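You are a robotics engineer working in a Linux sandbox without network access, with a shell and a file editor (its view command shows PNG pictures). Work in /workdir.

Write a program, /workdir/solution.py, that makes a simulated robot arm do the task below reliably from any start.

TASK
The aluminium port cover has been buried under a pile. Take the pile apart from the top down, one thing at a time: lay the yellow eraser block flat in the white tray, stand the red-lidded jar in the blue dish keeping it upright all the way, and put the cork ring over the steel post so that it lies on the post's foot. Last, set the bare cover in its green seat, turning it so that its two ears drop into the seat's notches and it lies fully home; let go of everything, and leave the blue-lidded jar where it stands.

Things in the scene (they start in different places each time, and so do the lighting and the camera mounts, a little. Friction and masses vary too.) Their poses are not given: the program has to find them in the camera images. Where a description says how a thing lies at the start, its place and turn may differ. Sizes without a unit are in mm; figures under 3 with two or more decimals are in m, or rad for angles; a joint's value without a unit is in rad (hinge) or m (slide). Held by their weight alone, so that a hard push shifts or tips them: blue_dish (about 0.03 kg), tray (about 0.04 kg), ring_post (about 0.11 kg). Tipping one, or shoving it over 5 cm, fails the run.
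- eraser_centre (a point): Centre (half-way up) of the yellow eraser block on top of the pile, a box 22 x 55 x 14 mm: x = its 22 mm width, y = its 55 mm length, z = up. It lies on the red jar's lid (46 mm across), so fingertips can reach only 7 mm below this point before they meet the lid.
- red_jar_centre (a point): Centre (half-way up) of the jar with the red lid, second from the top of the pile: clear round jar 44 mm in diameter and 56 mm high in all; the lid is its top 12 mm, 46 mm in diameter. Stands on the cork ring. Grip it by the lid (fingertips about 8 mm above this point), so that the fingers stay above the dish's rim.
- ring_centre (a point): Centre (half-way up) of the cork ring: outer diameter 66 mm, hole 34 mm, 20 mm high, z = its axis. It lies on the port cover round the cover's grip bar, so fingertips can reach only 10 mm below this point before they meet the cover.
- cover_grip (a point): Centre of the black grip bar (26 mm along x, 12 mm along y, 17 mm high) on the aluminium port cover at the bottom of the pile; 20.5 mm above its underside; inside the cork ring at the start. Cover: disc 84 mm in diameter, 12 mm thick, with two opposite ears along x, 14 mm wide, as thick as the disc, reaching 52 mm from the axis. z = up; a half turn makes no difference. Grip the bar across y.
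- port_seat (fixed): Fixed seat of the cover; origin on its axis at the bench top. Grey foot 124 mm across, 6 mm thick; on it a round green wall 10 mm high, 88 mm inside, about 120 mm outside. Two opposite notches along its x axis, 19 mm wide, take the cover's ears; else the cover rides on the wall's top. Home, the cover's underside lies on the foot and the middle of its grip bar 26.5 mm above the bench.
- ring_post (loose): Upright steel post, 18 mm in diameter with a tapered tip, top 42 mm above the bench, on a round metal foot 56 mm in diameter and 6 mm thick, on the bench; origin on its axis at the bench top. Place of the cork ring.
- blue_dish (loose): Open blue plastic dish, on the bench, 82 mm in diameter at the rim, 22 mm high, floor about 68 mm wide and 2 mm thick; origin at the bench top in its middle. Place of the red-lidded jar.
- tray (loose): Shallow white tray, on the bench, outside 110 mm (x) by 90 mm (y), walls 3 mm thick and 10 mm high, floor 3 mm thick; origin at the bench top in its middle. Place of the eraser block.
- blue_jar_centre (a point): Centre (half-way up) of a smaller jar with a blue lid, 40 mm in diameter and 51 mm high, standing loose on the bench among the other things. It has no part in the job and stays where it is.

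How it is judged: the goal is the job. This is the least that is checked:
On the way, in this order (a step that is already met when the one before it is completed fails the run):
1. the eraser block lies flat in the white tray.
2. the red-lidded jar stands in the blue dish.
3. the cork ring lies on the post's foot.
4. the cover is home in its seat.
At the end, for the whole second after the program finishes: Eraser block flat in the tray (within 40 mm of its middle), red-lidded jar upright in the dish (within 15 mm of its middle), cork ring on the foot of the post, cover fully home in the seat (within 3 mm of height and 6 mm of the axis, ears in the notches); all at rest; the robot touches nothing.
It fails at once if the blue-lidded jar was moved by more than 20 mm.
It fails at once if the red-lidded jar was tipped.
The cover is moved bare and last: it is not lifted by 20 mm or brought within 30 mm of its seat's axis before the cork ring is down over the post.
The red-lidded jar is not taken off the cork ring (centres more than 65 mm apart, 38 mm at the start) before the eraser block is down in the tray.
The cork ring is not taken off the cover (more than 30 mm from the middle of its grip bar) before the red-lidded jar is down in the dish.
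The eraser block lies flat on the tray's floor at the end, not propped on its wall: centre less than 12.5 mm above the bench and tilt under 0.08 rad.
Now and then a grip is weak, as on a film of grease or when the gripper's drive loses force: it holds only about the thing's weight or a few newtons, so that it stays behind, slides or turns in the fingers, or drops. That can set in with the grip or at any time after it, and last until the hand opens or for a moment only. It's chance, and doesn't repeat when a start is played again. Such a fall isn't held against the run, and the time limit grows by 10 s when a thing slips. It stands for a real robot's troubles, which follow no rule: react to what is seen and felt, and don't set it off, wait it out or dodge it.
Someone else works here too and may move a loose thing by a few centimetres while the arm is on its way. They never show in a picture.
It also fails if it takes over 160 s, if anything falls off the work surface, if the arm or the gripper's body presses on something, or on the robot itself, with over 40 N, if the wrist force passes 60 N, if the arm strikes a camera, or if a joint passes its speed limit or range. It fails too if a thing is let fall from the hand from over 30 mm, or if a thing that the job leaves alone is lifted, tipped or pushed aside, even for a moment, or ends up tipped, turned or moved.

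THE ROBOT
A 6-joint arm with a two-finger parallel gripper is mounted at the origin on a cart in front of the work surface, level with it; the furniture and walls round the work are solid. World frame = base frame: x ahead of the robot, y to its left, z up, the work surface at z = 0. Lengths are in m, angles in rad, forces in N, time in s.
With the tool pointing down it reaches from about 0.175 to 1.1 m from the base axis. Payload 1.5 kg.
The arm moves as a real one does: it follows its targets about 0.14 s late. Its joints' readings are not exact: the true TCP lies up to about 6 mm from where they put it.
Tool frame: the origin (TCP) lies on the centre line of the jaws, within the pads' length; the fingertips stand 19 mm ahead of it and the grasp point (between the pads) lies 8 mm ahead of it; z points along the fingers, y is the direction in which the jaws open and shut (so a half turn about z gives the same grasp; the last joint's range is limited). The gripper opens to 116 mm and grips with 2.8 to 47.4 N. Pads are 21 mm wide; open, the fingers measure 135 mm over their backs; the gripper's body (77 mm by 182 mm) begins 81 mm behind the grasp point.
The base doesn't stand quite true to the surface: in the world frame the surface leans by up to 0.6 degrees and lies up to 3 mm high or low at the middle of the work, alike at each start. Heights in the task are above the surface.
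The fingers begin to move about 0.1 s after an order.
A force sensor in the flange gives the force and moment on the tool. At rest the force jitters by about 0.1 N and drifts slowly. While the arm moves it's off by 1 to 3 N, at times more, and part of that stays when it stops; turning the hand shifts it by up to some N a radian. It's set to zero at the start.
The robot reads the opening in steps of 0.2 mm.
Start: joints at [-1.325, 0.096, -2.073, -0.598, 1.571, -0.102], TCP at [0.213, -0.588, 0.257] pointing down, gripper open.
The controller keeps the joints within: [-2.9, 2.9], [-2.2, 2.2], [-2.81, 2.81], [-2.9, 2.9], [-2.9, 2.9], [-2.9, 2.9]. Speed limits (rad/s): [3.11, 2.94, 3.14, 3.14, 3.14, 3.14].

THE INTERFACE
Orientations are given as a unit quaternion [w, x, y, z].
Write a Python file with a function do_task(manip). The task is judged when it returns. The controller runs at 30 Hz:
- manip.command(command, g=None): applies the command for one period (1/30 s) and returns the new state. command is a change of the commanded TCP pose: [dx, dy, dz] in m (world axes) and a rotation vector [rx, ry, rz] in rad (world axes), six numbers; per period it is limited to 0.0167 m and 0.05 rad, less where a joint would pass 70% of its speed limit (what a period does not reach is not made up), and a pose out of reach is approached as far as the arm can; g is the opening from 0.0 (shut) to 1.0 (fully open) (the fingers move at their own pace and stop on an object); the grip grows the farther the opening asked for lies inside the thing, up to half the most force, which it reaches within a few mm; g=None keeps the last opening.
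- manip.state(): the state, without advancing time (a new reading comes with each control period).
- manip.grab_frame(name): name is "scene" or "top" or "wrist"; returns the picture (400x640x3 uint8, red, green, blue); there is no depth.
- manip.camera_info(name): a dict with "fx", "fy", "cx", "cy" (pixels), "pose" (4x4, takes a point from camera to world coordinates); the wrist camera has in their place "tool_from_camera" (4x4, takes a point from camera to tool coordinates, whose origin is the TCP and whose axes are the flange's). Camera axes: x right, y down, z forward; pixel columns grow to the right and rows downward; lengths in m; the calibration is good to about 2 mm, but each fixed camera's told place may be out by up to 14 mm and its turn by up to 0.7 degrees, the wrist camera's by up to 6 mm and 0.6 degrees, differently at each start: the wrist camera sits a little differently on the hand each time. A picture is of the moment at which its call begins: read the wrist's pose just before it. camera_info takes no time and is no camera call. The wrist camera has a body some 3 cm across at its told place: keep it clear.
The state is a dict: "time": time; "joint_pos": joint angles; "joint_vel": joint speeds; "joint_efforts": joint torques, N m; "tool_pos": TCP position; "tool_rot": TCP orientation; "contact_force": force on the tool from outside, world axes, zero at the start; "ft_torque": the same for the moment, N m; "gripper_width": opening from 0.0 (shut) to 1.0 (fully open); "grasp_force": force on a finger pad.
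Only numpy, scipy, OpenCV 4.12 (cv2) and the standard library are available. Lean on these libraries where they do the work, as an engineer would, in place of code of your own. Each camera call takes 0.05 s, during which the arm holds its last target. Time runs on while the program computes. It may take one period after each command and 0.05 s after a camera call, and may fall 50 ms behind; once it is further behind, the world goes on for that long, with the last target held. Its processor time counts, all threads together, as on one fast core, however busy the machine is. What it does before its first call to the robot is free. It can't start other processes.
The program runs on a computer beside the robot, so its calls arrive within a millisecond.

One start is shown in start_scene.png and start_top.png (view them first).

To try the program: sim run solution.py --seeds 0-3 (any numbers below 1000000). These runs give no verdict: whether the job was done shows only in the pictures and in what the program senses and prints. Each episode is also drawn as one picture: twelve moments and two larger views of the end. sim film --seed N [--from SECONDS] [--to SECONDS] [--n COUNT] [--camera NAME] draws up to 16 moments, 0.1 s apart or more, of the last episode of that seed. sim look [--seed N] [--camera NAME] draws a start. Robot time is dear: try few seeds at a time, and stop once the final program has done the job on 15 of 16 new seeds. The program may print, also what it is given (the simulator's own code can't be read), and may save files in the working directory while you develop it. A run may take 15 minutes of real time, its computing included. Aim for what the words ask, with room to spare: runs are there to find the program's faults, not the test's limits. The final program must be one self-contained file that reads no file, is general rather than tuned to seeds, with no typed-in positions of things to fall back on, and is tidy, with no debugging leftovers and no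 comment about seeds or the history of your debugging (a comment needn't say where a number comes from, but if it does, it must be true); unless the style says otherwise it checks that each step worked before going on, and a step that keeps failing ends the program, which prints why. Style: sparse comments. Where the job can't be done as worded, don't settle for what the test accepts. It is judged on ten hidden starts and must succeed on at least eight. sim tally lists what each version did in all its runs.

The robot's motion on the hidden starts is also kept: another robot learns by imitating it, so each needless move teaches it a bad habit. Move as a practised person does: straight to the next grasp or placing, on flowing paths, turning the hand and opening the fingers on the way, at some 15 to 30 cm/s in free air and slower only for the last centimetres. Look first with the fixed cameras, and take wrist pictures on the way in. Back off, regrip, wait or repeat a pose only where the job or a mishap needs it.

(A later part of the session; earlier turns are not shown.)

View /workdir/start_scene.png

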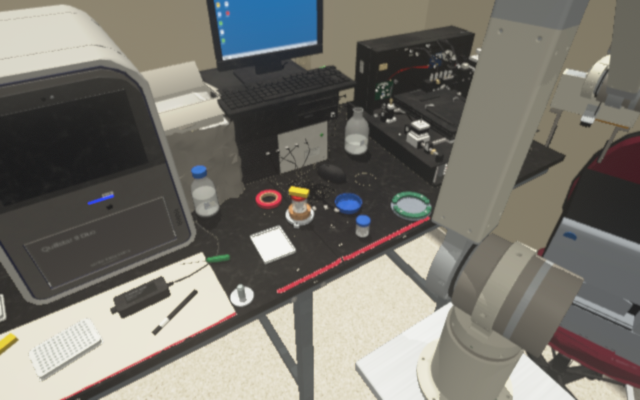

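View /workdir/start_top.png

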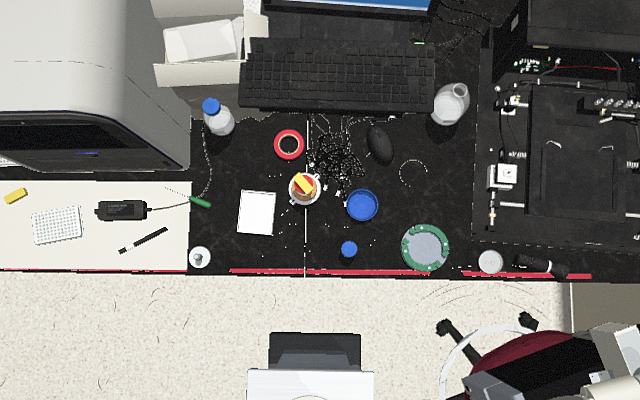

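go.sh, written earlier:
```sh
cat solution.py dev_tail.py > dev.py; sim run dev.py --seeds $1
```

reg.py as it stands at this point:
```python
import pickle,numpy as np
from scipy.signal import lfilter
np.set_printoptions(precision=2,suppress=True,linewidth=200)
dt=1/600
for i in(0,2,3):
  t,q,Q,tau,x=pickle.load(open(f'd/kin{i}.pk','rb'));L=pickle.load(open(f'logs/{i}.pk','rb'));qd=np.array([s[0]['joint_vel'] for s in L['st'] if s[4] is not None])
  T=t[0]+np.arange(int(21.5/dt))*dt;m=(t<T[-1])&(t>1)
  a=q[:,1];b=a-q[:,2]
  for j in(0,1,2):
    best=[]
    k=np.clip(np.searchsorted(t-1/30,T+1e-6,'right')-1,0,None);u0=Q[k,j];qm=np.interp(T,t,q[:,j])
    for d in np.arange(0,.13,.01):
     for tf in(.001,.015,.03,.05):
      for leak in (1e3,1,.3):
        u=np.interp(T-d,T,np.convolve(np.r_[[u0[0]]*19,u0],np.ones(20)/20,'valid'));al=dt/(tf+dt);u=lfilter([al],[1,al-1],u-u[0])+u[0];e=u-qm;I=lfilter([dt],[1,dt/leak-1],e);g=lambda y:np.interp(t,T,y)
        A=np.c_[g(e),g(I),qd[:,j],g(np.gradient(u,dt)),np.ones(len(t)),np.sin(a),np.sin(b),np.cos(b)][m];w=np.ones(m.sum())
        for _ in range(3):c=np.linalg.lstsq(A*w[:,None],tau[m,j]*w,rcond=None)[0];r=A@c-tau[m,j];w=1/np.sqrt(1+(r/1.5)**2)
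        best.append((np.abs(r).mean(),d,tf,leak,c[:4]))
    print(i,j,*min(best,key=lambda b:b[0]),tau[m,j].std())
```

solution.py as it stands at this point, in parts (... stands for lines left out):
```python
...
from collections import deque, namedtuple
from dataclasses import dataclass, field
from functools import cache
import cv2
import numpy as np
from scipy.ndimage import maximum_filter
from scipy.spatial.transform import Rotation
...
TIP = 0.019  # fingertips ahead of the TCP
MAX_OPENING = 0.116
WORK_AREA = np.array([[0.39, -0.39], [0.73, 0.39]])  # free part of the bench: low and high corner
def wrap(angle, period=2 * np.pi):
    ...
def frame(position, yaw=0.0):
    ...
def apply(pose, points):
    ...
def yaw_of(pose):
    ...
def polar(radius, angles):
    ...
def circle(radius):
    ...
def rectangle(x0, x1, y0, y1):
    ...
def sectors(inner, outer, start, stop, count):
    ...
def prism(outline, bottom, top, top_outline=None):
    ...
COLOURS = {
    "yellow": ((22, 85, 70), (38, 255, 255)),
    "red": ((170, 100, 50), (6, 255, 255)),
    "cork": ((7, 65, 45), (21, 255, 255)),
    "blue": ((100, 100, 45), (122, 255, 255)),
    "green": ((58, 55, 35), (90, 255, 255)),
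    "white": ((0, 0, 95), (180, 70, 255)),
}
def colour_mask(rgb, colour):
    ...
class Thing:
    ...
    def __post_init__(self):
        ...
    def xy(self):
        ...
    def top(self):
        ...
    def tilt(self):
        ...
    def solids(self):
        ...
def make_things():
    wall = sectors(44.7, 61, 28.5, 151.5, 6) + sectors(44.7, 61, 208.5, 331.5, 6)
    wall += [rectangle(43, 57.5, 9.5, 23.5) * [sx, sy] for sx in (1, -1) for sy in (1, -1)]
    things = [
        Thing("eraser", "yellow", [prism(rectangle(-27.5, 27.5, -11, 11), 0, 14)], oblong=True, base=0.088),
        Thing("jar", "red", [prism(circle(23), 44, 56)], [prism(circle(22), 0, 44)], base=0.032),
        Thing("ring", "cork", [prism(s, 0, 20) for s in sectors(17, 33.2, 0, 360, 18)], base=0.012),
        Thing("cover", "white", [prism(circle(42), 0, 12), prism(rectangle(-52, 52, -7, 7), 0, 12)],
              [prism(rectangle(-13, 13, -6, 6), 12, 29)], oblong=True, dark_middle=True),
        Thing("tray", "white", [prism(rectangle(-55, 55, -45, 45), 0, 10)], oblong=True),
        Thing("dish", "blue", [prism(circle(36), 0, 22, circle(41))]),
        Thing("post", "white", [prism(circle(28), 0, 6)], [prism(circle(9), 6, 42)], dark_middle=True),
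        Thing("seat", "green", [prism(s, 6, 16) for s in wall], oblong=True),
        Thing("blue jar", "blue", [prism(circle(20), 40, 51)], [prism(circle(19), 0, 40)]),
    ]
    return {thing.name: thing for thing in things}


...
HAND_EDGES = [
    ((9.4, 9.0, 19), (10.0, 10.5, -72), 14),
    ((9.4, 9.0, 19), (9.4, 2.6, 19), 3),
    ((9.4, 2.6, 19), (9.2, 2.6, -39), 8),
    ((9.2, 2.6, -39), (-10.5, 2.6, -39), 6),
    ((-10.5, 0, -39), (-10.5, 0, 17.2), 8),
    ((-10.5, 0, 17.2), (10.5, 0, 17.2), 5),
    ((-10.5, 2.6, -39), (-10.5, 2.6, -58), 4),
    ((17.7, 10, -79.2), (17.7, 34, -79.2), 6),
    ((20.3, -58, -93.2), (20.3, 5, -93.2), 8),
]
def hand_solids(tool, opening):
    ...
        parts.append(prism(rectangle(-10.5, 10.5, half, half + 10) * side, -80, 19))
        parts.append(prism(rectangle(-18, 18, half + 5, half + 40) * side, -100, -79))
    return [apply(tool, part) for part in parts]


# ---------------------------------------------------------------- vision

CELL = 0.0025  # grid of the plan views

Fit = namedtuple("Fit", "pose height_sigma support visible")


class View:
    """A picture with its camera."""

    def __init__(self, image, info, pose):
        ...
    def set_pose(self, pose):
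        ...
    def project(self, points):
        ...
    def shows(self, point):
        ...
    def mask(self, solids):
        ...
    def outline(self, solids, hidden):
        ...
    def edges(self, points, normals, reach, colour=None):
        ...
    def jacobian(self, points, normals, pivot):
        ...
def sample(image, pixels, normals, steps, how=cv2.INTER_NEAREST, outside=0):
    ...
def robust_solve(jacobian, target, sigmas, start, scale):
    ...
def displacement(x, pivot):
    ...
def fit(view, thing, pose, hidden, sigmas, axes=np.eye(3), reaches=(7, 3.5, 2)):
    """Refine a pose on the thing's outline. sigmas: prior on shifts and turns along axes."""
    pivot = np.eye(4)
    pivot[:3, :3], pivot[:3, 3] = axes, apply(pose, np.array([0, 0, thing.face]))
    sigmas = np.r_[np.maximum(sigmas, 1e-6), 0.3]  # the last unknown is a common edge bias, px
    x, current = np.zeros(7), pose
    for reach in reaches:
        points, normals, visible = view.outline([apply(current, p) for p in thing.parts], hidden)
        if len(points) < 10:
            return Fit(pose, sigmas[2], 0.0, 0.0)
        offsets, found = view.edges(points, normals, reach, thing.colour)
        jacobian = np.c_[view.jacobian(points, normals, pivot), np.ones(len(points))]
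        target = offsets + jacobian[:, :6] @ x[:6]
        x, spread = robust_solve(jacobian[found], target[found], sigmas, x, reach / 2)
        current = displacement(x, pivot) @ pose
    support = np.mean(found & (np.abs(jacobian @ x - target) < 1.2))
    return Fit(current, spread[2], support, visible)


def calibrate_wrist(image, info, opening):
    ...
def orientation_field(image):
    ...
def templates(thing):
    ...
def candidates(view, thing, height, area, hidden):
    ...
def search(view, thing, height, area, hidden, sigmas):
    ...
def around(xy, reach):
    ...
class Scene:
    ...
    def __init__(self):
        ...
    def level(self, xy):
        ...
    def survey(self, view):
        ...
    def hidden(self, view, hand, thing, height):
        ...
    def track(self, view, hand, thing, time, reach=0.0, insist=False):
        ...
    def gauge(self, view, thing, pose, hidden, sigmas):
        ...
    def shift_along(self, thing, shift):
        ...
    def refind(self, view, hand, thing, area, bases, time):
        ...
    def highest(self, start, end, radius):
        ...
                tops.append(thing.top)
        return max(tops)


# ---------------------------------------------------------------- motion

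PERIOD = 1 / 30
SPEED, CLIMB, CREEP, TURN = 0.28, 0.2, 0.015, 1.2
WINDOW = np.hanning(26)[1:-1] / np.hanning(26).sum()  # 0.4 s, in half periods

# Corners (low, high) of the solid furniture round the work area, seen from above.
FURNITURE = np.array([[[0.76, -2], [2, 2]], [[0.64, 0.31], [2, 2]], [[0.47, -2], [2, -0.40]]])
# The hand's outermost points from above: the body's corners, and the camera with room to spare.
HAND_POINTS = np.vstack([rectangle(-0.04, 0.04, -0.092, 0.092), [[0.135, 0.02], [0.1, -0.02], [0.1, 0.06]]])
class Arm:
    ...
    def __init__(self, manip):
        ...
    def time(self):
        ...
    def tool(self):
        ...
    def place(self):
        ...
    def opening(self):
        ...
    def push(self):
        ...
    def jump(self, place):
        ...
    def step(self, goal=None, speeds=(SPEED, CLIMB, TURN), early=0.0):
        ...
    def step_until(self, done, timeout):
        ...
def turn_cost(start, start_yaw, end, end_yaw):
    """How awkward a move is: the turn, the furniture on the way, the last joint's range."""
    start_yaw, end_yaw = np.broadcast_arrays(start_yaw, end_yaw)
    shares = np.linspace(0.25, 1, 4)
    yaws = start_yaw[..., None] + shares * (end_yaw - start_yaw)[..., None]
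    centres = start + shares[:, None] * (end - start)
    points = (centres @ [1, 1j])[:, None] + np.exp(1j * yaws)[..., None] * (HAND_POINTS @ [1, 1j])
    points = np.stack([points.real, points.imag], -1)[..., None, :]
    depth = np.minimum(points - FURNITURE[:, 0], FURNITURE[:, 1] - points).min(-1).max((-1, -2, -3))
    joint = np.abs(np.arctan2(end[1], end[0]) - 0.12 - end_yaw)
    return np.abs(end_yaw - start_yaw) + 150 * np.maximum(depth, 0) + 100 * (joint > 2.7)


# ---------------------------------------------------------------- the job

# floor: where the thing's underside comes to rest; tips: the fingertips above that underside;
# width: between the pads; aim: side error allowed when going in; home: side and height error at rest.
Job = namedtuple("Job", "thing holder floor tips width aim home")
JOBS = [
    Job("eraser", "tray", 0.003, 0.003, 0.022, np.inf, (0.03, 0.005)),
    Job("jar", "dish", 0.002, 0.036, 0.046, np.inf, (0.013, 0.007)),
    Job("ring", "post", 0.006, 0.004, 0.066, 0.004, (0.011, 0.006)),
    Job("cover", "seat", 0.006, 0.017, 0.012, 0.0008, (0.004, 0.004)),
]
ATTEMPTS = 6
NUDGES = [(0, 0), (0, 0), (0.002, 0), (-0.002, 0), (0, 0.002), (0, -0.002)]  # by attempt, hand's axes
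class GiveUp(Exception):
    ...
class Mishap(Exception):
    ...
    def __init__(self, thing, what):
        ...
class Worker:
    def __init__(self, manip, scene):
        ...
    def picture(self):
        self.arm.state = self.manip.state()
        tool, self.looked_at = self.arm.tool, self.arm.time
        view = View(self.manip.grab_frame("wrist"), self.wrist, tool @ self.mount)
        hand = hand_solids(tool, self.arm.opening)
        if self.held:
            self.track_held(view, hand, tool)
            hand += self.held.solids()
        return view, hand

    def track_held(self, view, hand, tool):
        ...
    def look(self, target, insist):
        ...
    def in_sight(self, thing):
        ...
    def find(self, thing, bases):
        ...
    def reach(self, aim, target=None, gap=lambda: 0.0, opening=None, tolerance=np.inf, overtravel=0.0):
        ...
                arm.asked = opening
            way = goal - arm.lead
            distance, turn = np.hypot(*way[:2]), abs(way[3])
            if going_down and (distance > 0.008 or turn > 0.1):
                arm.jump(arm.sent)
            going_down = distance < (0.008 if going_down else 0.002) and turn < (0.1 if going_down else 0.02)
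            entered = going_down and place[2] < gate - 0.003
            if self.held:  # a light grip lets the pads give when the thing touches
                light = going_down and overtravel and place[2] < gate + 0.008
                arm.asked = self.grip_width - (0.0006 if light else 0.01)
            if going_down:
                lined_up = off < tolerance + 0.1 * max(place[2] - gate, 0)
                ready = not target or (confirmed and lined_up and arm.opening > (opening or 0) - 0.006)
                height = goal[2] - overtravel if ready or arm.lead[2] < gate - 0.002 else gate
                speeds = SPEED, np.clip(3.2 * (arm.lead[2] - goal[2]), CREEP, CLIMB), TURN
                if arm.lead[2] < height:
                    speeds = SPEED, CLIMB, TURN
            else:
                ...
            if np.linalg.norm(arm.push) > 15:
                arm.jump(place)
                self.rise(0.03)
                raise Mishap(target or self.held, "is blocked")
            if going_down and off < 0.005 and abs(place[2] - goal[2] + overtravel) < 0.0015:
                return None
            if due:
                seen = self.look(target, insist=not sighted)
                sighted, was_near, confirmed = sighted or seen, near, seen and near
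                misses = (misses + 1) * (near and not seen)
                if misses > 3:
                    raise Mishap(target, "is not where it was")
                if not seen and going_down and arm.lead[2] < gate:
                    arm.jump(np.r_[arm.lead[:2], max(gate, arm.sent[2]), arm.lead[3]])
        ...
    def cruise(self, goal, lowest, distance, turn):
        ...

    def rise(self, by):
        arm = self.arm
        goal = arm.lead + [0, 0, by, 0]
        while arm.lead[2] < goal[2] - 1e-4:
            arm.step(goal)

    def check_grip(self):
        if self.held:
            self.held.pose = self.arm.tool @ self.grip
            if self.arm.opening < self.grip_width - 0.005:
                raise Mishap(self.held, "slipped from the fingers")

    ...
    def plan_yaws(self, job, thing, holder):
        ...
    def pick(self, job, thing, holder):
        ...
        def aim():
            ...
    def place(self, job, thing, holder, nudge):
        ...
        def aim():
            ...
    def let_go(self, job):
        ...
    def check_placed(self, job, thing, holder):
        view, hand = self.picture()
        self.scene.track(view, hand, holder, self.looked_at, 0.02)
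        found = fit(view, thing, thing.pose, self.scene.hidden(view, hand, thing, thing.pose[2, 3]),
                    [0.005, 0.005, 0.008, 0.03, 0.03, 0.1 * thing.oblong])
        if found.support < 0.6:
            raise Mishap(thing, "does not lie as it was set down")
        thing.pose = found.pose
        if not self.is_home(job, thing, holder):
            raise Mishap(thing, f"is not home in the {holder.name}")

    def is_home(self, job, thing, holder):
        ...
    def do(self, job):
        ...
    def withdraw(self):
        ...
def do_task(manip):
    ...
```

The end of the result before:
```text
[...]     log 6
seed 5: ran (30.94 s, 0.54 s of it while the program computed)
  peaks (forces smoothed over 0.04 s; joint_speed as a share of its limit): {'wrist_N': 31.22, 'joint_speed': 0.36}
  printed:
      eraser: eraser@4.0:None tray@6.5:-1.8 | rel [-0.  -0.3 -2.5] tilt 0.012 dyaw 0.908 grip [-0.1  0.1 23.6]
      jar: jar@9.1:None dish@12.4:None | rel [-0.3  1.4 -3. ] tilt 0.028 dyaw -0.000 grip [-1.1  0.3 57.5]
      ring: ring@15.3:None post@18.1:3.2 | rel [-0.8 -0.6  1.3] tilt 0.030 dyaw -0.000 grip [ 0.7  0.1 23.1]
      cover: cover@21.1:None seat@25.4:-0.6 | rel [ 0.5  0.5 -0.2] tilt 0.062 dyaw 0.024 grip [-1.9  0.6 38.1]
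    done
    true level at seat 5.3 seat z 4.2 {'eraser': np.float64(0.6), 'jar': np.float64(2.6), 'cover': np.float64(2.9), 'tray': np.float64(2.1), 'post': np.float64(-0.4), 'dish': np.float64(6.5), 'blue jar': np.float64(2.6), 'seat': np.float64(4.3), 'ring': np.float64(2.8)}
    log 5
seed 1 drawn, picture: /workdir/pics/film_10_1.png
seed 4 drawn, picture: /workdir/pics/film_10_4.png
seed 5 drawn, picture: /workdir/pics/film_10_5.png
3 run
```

```bash
cd /workdir; rm PROBE; cat > bias.py <<'E'
import sys,pickle,collections
from solution import *
import solution as S
np.set_printoptions(precision=2,suppress=True,linewidth=220)
def tool(s):
    W=frame(s['tool_pos']);W[:3,:3]=Rotation.from_quat(s['tool_rot'],scalar_first=True).as_matrix();return W
R=collections.defaultdict(list);sc=Scene();th=sc.things
for i,lev in((4,4.1),(6,5.1),(5,5.3),(0,None)):
  if lev is None:continue
  L=pickle.load(open(f'logs/{i}.pk','rb'))
  for f in L['fr']:
    if 'target' not in f:continue
    W=tool(f['st']);v=View(f['im'],f['info'],W@f['mount'])
    for n in th:th[n].pose=f['poses'][n]
    hand=hand_solids(W,f['st']['gripper_width']*.116)+(th[f['held']].solids() if f['held'] else [])
    for n in f['seen']:
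        t=th[n];z=t.pose[2,3]*1000
        base=min({'eraser':(3,88),'jar':(2,32),'ring':(6,12),'cover':(0,)}.get(n,(0,)),key=lambda b:abs(z-b-2))
        if n=='ring':base=12 if np.linalg.norm(t.xy-th['post'].xy)>.02 else 6
        hid=sc.hidden(v,hand,t,t.pose[2,3]);r=fit(v,t,t.pose,hid,[.01,.01,.02,0,0,.1*t.oblong],reaches=(3,2))
        if r.support<.75 or r.visible<.6:continue
        p,nr,_=v.outline([apply(r.pose,q) for q in t.parts],hid);o,fo=v.edges(p,nr,2,t.colour);J=np.c_[v.jacobian(p,nr,frame(r.pose[:3,3])),np.ones(len(p))]
        x,sd=robust_solve(J[fo],o[fo],np.array([.01,.01,.03,1e-6,1e-6,.1*t.oblong+1e-6,3]),np.zeros(7),1)
        R[n].append((r.pose[2,3]*1000-base-lev,(r.pose[2,3]+x[2])*1000-base-lev,x[6],sd[6],v.pose[2,3]*1000-z,*t.xy))
for n,r in R.items():
    r=np.array(r);print(n,len(r),'z err',np.median(r[:,0]).round(1),r[:,0].std().round(1),'| free-bias z',np.median(r[:,1]).round(1),'bias',np.median(r[:,2]).round(2),'sd',np.median(r[:,3]).round(2),'slope vs dist',np.polyfit(r[:,4],r[:,0],1).round(3))
E
python3 bias.py; python3 show.py 5 p 0 27; python3 show.py 5 s 23.6 25.6 | awk 'NR%2'; python3 show.py 5 t 21 27
```

View /workdir/p.png

```text
eraser 31 z err -5.3 2.4 | free-bias z -3.6 bias -0.31 sd 0.35 slope vs dist [-0.02 -0.2 ]
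cover 43 z err -0.1 1.6 | free-bias z 2.4 bias -0.78 sd 0.37 slope vs dist [ 0.01 -2.69]
tray 45 z err -0.8 1.3 | free-bias z 1.1 bias -0.44 sd 0.91 slope vs dist [ 0.   -1.63]
dish 45 z err 1.3 1.0 | free-bias z 2.3 bias -0.36 sd 1.8 slope vs dist [ 0.01 -0.58]
seat 23 z err -1.3 0.7 | free-bias z -1.3 bias -0.52 sd 0.08 slope vs dist [-0.02  3.19]
jar 31 z err -3.5 0.9 | free-bias z -5.9 bias 0.4 sd 1.71 slope vs dist [-0.01 -1.25]
ring 18 z err -2.3 1.5 | free-bias z -1.5 bias -0.53 sd 0.16 slope vs dist [-0.04  7.32]
post 18 z err -8.2 5.5 | free-bias z -8.4 bias -0.21 sd 1.48 slope vs dist [-0.13 28.77]
blue jar 5 z err -3.0 0.4 | free-bias z -2.6 bias -0.07 sd 1.63 slope vs dist [ 0.01 -6.67]
23.61 [470.6 232.2 110.9] [464.8 267.9  92.3] [463.5 276.6  69.8] [-3.1 -3.  -2.2] 11.8 23.7
23.68 [467.3 247.1 103.9] [463.2 274.6  83.2] [463.5 276.6  66.1] [-2.7 -1.7 -2.1] 11.8 23.7
23.79 [462.4 265.2  86.9] [463.  277.1  71.8] [463.6 276.7  66.2] [-1.9 -1.5 -3.1] 11.8 23.7
23.86 [460.4 269.3  78.3] [463.1 277.2  68.2] [463.6 276.7  66.2] [-2.3 -1.3 -2.8] 11.8 23.7
23.93 [460.3 271.2  72.5] [463.2 277.2  66.6] [463.6 276.7  66.2] [-1.9 -1.9 -2.6] 11.8 23.7
23.99 [461.1 272.4  69.2] [463.2 277.3  66.2] [463.6 276.7  66.2] [-1.4 -2.4 -2.2] 11.8 23.7
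24.06 [462.2 273.4  67.7] [463.2 277.3  66.2] [463.6 276.7  66.2] [-1.4 -2.2 -2.2] 11.8 23.7
24.18 [463.5 275.   67.6] [463.2 277.3  66.2] [463.7 276.9  66.1] [-1.9 -2.5 -1.4] 11.8 23.7
24.24 [463.7 275.7  67.9] [463.3 277.4  66.2] [463.7 276.9  66.1] [-1.6 -2.6 -1.8] 11.8 23.7
24.31 [463.7 276.1  67.9] [463.3 277.4  66.1] [463.7 276.9  64.2] [-1.4 -2.5 -1.9] 11.8 23.7
24.38 [463.6 276.5  67.7] [463.3 277.5  65.9] [463.7 276.9  61. ] [-1.8 -2.5 -2.2] 11.8 23.7
24.49 [463.6 276.9  67. ] [463.4 277.5  63.8] [463.8 276.9  56.6] [-1.8 -2.5 -1.8] 11.8 23.7
24.56 [463.6 277.1  66.2] [463.4 277.6  61.5] [463.8 276.9  54.9] [-1.6 -2.5 -2. ] 11.8 23.7
24.62 [463.8 277.2  64.8] [463.4 277.6  58.9] [463.8 276.9  53.6] [-1.4 -2.4 -2. ] 11.8 23.7
24.69 [463.7 277.2  62.5] [463.4 277.6  56.7] [463.8 276.9  52.5] [-1.4 -2.  -1.6] 11.8 23.7
24.76 [463.5 277.1  59.9] [463.4 277.6  55. ] [463.8 276.9  51.5] [-1.4 -2.1 -2.2] 11.8 23.7
24.82 [463.3 277.   57.4] [463.5 277.6  53.6] [463.8 276.9  50.5] [-1.  -2.3 -2. ] 11.8 23.7
24.89 [463.2 277.   55.4] [463.5 277.6  52.4] [463.8 276.9  49.5] [-1.2 -2.2 -1.5] 11.8 23.7
24.96 [463.3 277.   54. ] [463.5 277.6  51.3] [463.8 276.9  48.5] [-1.2 -2.1 -1.8] 11.8 23.7
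25.02 [463.4 277.1  53. ] [463.5 277.6  50.3] [463.8 276.9  47.5] [-1.4 -2.3 -1.8] 11.8 23.7
25.09 [463.6 277.1  52.1] [463.5 277.5  49.3] [463.8 276.9  46.5] [-1.  -2.4 -1.8] 11.8 23.7
25.16 [463.7 277.2  51.2] [463.6 277.5  48.3] [463.8 276.9  45.5] [-1.1 -2.8 -1.8] 11.8 23.7
25.23 [463.7 277.2  50.3] [463.6 277.5  47.3] [463.8 276.9  44.5] [-1.2 -2.5 -1.9] 11.8 23.7
25.29 [463.7 277.2  49.3] [463.6 277.5  46.3] [463.8 276.9  44.2] [-1.7 -2.3 -2. ] 11.8 23.7
25.36 [463.7 277.2  48.2] [463.6 277.5  45.4] [463.8 276.9  44.2] [-1.1 -2.  -1.7] 11.8 23.7
25.43 [463.9 277.3  47.5] [463.6 277.5  44.7] [463.8 276.9  44.2] [-2.9 -2.8  5.4] 11.8 23.7
25.49 [464.3 277.4  47.4] [463.6 277.5  48. ] [463.8 276.9  48. ] [-17.8 -11.2  27.6] 11.8 23.7
25.56 [464.3 277.4  47.3] [463.5 277.4  48. ] [463.8 276.9  48. ] [-1.9 -2.4 -0.8] 13.3 0.0
22.07 [ 574.5 -167.    99.2] seat False [462.4 275.    4. ] 0.2 lev 2.3 (array([-1.3,  0.4, 37.3]), array([0.1, 0. ])) ['eraser', 'ring', 'tray']
22.88 [520.9  43.9 119.3] seat True [461.2 275.9   3.3] 0.3 lev 2.9 (array([-1.5,  0.4, 37.4]), array([0.1, 0. ])) ['jar', 'ring', 'dish', 'seat', 'blue jar']
23.49 [477.5 201.3 117.6] seat True [461.8 276.1   4.5] 0.0 lev 4.1 (array([-1.7,  0.5, 37.5]), array([0.1, 0. ])) ['jar', 'dish', 'seat']
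23.71 [465.7 253.6  99.4] seat True [461.8 276.2   4.5] 0.1 lev 3.8 (array([-1.8,  0.5, 37.7]), array([0.1, 0. ])) ['jar', 'dish', 'seat']
24.06 [462.2 273.4  67.7] seat True [461.9 276.3   4.1] 0.3 lev 3.7 (array([-1.8,  0.6, 38. ]), array([0.1, 0. ])) ['jar', 'dish', 'seat']
24.41 [463.6 276.6  67.6] seat True [461.9 276.3   3.9] 0.3 lev 3.6 (array([-1.9,  0.6, 38.1]), array([0.1, 0. ])) ['jar', 'dish', 'seat']
25.79 [463.8 277.2  47.3] None None   lev 3.8  ['seat']
```

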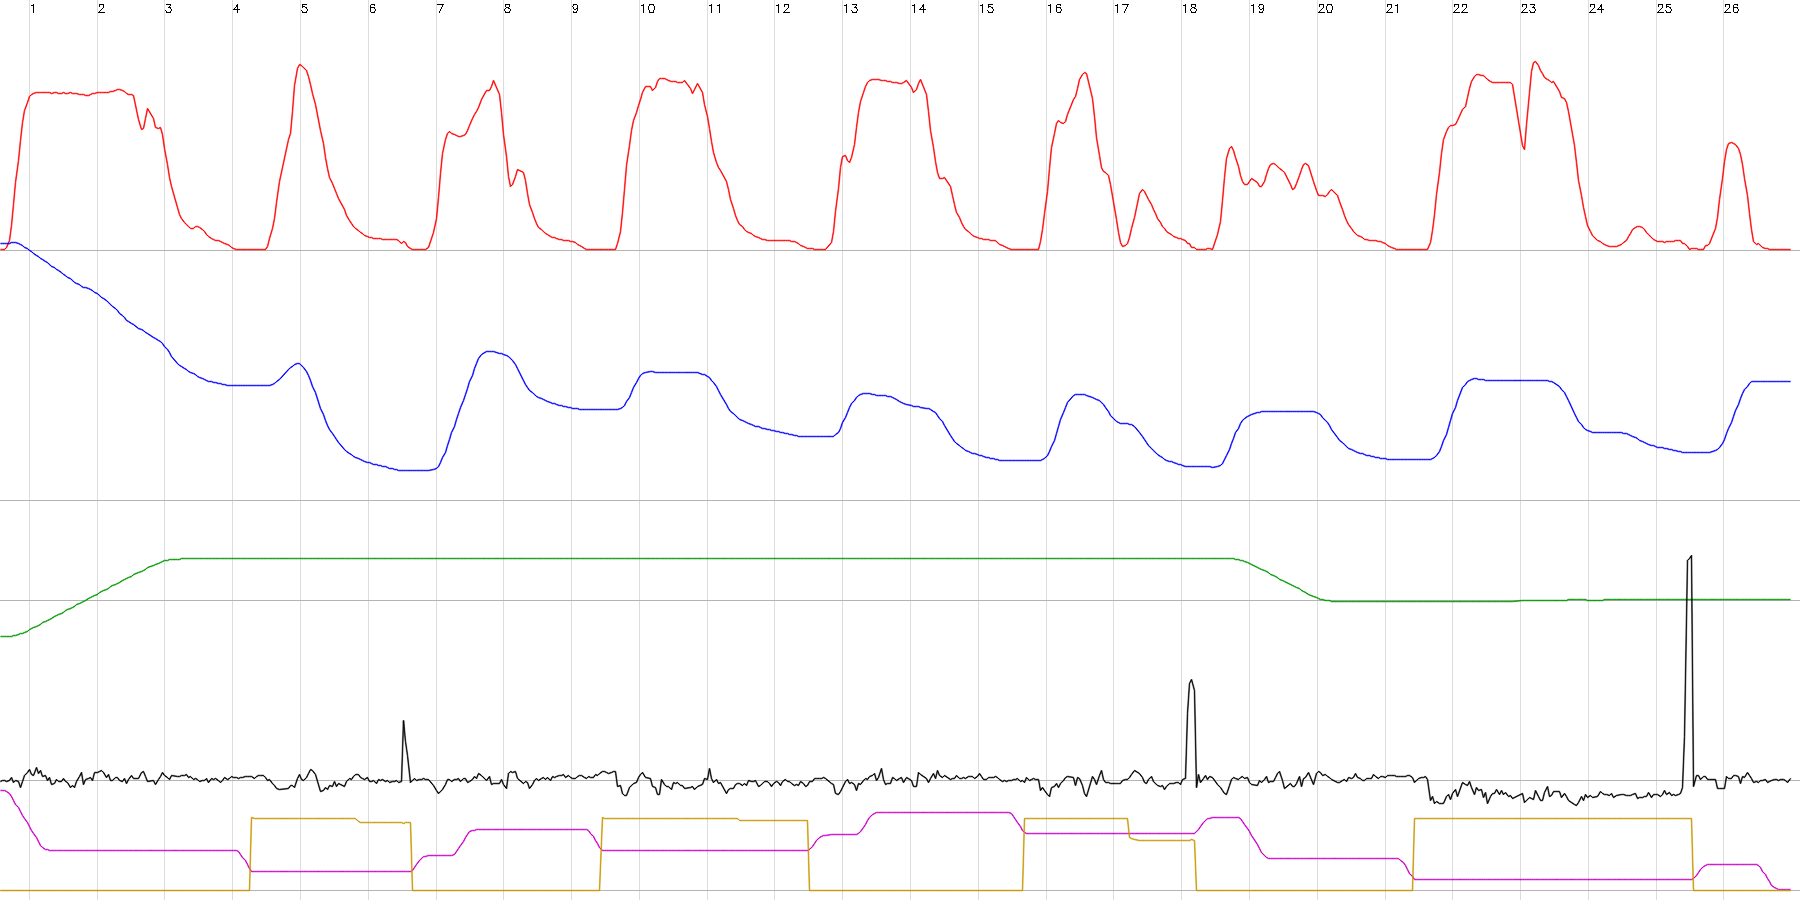

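```bash
cd /workdir; cat > ed.py <<'E'
s=open('solution.py').read()
def rep(a,b):
    global s
    assert s.count(a)==1,(s.count(a),a);s=s.replace(a,b)
def between(a,b,new):
    global s
    i=s.index(a);j=s.index(b,i);s=s[:i]+new+s[j:]
def save(): open('solution.py','w').write(s)
E
python3 - <<'E'
exec(open('ed.py').read())
rep("target = offsets + jacobian[:, :6] @ x[:6]","target = offsets + EDGE_INSET + jacobian[:, :6] @ x[:6]")
rep("CELL = 0.0025  # grid of the plan views\n","CELL = 0.0025  # grid of the plan views\nEDGE_INSET = 0.4  # px by which edges show inside a thing's true outline\n")
rep("rectangle(-27.5, 27.5, -11, 11), 0, 14)","rectangle(-27.2, 27.2, -10.8, 10.8), 0.3, 13.8)")
rep("prism(circle(28), 0, 6)","prism(circle(28), 4, 6)")
rep("sectors(44.7, 61, 28.5, 151.5, 6) + sectors(44.7, 61, 208.5, 331.5, 6)","sectors(44.6, 60.7, 28.5, 151.5, 6) + sectors(44.6, 60.7, 208.5, 331.5, 6)")
rep("prism(circle(36), 0, 22, circle(41))","prism(circle(36.4), 0, 22, circle(41.4))")
rep("0.28, 0.2, 0.015, 1.2","0.28, 0.2, 0.02, 1.2")
rep("0.066, 0.004, (","0.066, np.inf, (")
rep("insist=not sighted)","insist=target.name == \"cover\" and not sighted)")
between("            if self.held:  # a light grip","            if going_down:\n                lined_up",'''            if self.held:
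                self.squeeze(light=going_down and overtravel and place[2] < gate + 0.015)
''')
rep("    def check_grip(self):",'''    def squeeze(self, light):
        """A firm grip for carrying; a light one for setting down, so that the pads give at the touch."""
        arm = self.arm
        if not light:
            arm.asked = self.grip_width - 0.01
        else:
            eased = arm.asked + 2e-6 * (arm.state["grasp_force"] - 8)
            arm.asked = np.clip(eased, self.grip_width - 0.0002, self.grip_width + 0.0003)

    def check_grip(self):''')
rep("[0.005, 0.005, 0.008, 0.03, 0.03, 0.1 * thing.oblong]","[0.005, 0.005, 0.008, 0, 0, 0.1 * thing.oblong]")
rep("(0.03, 0.005)","(0.013, 0.005)");rep("(0.004, 0.004)","(0.004, 0.003)")
save()
E
python3 bias.py; sh go.sh 6,10,11,13
```

```text
eraser 33 z err 0.6 2.1 | free-bias z -1.4 bias -0.11 sd 0.35 slope vs dist [ 0.01 -2.41]
cover 46 z err 1.3 1.6 | free-bias z 2.4 bias -0.82 sd 0.37 slope vs dist [ 0.02 -5.49]
tray 45 z err 0.6 1.4 | free-bias z 1.3 bias -0.47 sd 0.94 slope vs dist [ 0.01 -3.36]
dish 44 z err 0.7 1.0 | free-bias z 0.4 bias -0.42 sd 1.8 slope vs dist [ 0.01 -3.17]
seat 23 z err -0.4 0.7 | free-bias z -0.4 bias -0.47 sd 0.08 slope vs dist [-0.02  4.04]
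jar 31 z err -1.6 0.9 | free-bias z -5.0 bias 0.18 sd 1.72 slope vs dist [ 0.01 -5.01]
ring 18 z err -1.4 1.3 | free-bias z -1.4 bias -0.52 sd 0.16 slope vs dist [-0.03  5.56]
post 20 z err -1.5 2.2 | free-bias z -1.3 bias -0.44 sd 1.48 slope vs dist [-0.02  4.04]
blue jar 5 z err -0.1 0.8 | free-bias z -0.5 bias -0.28 sd 1.64 slope vs dist [  0.04 -11.34]
seed 6: ran (27.55 s, 0.48 s of it while the program computed)
  peaks (forces smoothed over 0.04 s; joint_speed as a share of its limit): {'wrist_N': 13.36, 'joint_speed': 0.22}
  printed:
      eraser: eraser@4.7:None tray@6.9:1.4 | rel [-2.   0.3  1.4] tilt 0.000 dyaw 1.467 grip [-0.1 -0.1 23. ]
      jar: jar@9.4:None dish@12.5:None | rel [ 0.3 -0.4 -2.5] tilt 0.000 dyaw -0.000 grip [-1.4  0.4 58. ]
      ring: ring@15.4:None post@18.9:-0.8 | rel [ 0.7 -0.7 -1. ] tilt 0.000 dyaw 0.000 grip [-0.3  0.1 24.5]
      cover: cover@22.2:None seat@25.2:0.4 | rel [0.8 0.3 0.5] tilt 0.000 dyaw 0.006 grip [ 0.9  0.  35.9]
    done
    log 9
seed 10: ran (28.37 s, 0.42 s of it while the program computed)
  peaks (forces smoothed over 0.04 s; joint_speed as a share of its limit): {'wrist_N': 14.72, 'joint_speed': 0.53}
  printed:
      eraser: eraser@3.0:None tray@5.6:0.8 | rel [ 0.2  0.5 -0.8] tilt 0.000 dyaw 1.204 grip [-0.   0.  23.1]
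      jar: jar@8.3:None dish@11.7:None | rel [-0.2 -0.7 -2. ] tilt 0.000 dyaw 0.000 grip [-1.3  0.2 58.5]
      ring: ring@15.0:None post@19.1:1.2 | rel [0.8 0.8 0.6] tilt 0.000 dyaw 0.000 grip [-0.   0.2 24.1]
      cover: cover@23.0:None seat@26.1:-0.9 | rel [ 0.9 -0.6 -1.3] tilt 0.000 dyaw -0.003 grip [-0.6  0.4 37.8]
    done
    log 8
seed 11: ran (28.79 s, 0.49 s of it while the program computed)
  peaks (forces smoothed over 0.04 s; joint_speed as a share of its limit): {'wrist_N': 12.75, 'joint_speed': 0.33}
  printed:
      eraser: eraser@5.4:None tray@7.6:2.0 | rel [-1.8 -1.4 -0. ] tilt 0.000 dyaw 1.303 grip [-6.5 -0.3 23.3]
      jar: jar@10.1:None dish@13.4:None | rel [ 0.6 -1.2 -2. ] tilt 0.000 dyaw 0.000 grip [-1.1  0.2 57.8]
      ring: ring@16.4:None post@19.4:-2.1 | rel [ 0.3 -0.2 -2. ] tilt 0.000 dyaw -0.000 grip [-1.  -0.  23.4]
      cover: cover@22.4:None seat@26.5:0.2 | rel [ 0.  -1.3 -0.2] tilt 0.000 dyaw -0.002 grip [ 0.8  0.  35.8]
    done
    log 10
seed 13: stopped at 19.22 s: the program stopped with an error, or used up its computing time (19.22 s, 0.37 s of it while the program computed)
  peaks (forces smoothed over 0.04 s; joint_speed as a share of its limit): {'wrist_N': 18.81, 'joint_speed': 0.52}; upsets: ['tray was moved 32 mm at 4.6 s']
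  printed:
    Traceback (most recent call last):
      File "/workdir/dev.py", line 885, in do
        self.place(job, thing, holder, nudge)
        ~~~~~~~~~~^^^^^^^^^^^^^^^^^^^^^^^^^^^
      File "/workdir/dev.py", line 847, in place
        raise Mishap(holder, f"does not take the {thing.name}")
    program.Mishap: the post does not take the ring
    
    During handling of the above exception, another exception occurred:
    
    Traceback (most recent call last):
      File "/workdir/dev.py", line 949, in do_task
        _do(_M(m))
        ~~~^^^^^^^
      File "/workdir/dev.py", line 909, in do_task
        worker.do(job)
        ~~~~~~~~~^^^^^
      File "/workdir/dev.py", line 895, in do
        self.find(holder, [0.0])
        ~~~~~~~~~^^^^^^^^^^^^^^^
      File "/workdir/dev.py", line 937, in g
        try: r=f(s,*a,**k);return r
               ~^^^^^^^^^^
      File "/workdir/dev.py", line 678, in find
        self.reach(lambda: np.r_[spot, height, yaw])
        ~~~~~~~~~~^^^^^^^^^^^^^^^^^^^^^^^^^^^^^^^^^^
      File "/workdir/dev.py", line 937, in g
        try: r=f(s,*a,**k);return r
               ~^^^^^^^^^^
      File "/workdir/dev.py", line 694, in reach
        self.check_grip()
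        ~~~~~~~~~~~~~~~^^
      File "/workdir/dev.py", line 782, in check_grip
        raise Mishap(self.held, "slipped from the fingers")
    program.Mishap: the ring slipped from the fingers
      eraser: eraser@3.7:None tray@6.5:1.4 | rel [-1.9  0.6  0.1] tilt 0.000 dyaw -1.275 grip [-0.6  0.  24. ]
      jar: jar@10.4:None dish@13.1:-2.4 | rel [ 0.4 -0.9 -2. ] tilt 0.000 dyaw -0.001 grip [-0.6  0.3 57.1]
    19.0 s: the post does not take the ring
      found 19.2 post [447.9 354.7   4.9] base 0.0 askew False tilt 0.00
    log 7 ring@15.4:None post@18.7:11.8 -@19.2:EXC
seed 6 drawn, picture: /workdir/pics/film_14_6.png
seed 10 drawn, picture: /workdir/pics/film_14_10.png
seed 11 drawn, picture: /workdir/pics/film_14_11.png
seed 13 drawn, picture: /workdir/pics/film_14_13.png
4 run
```

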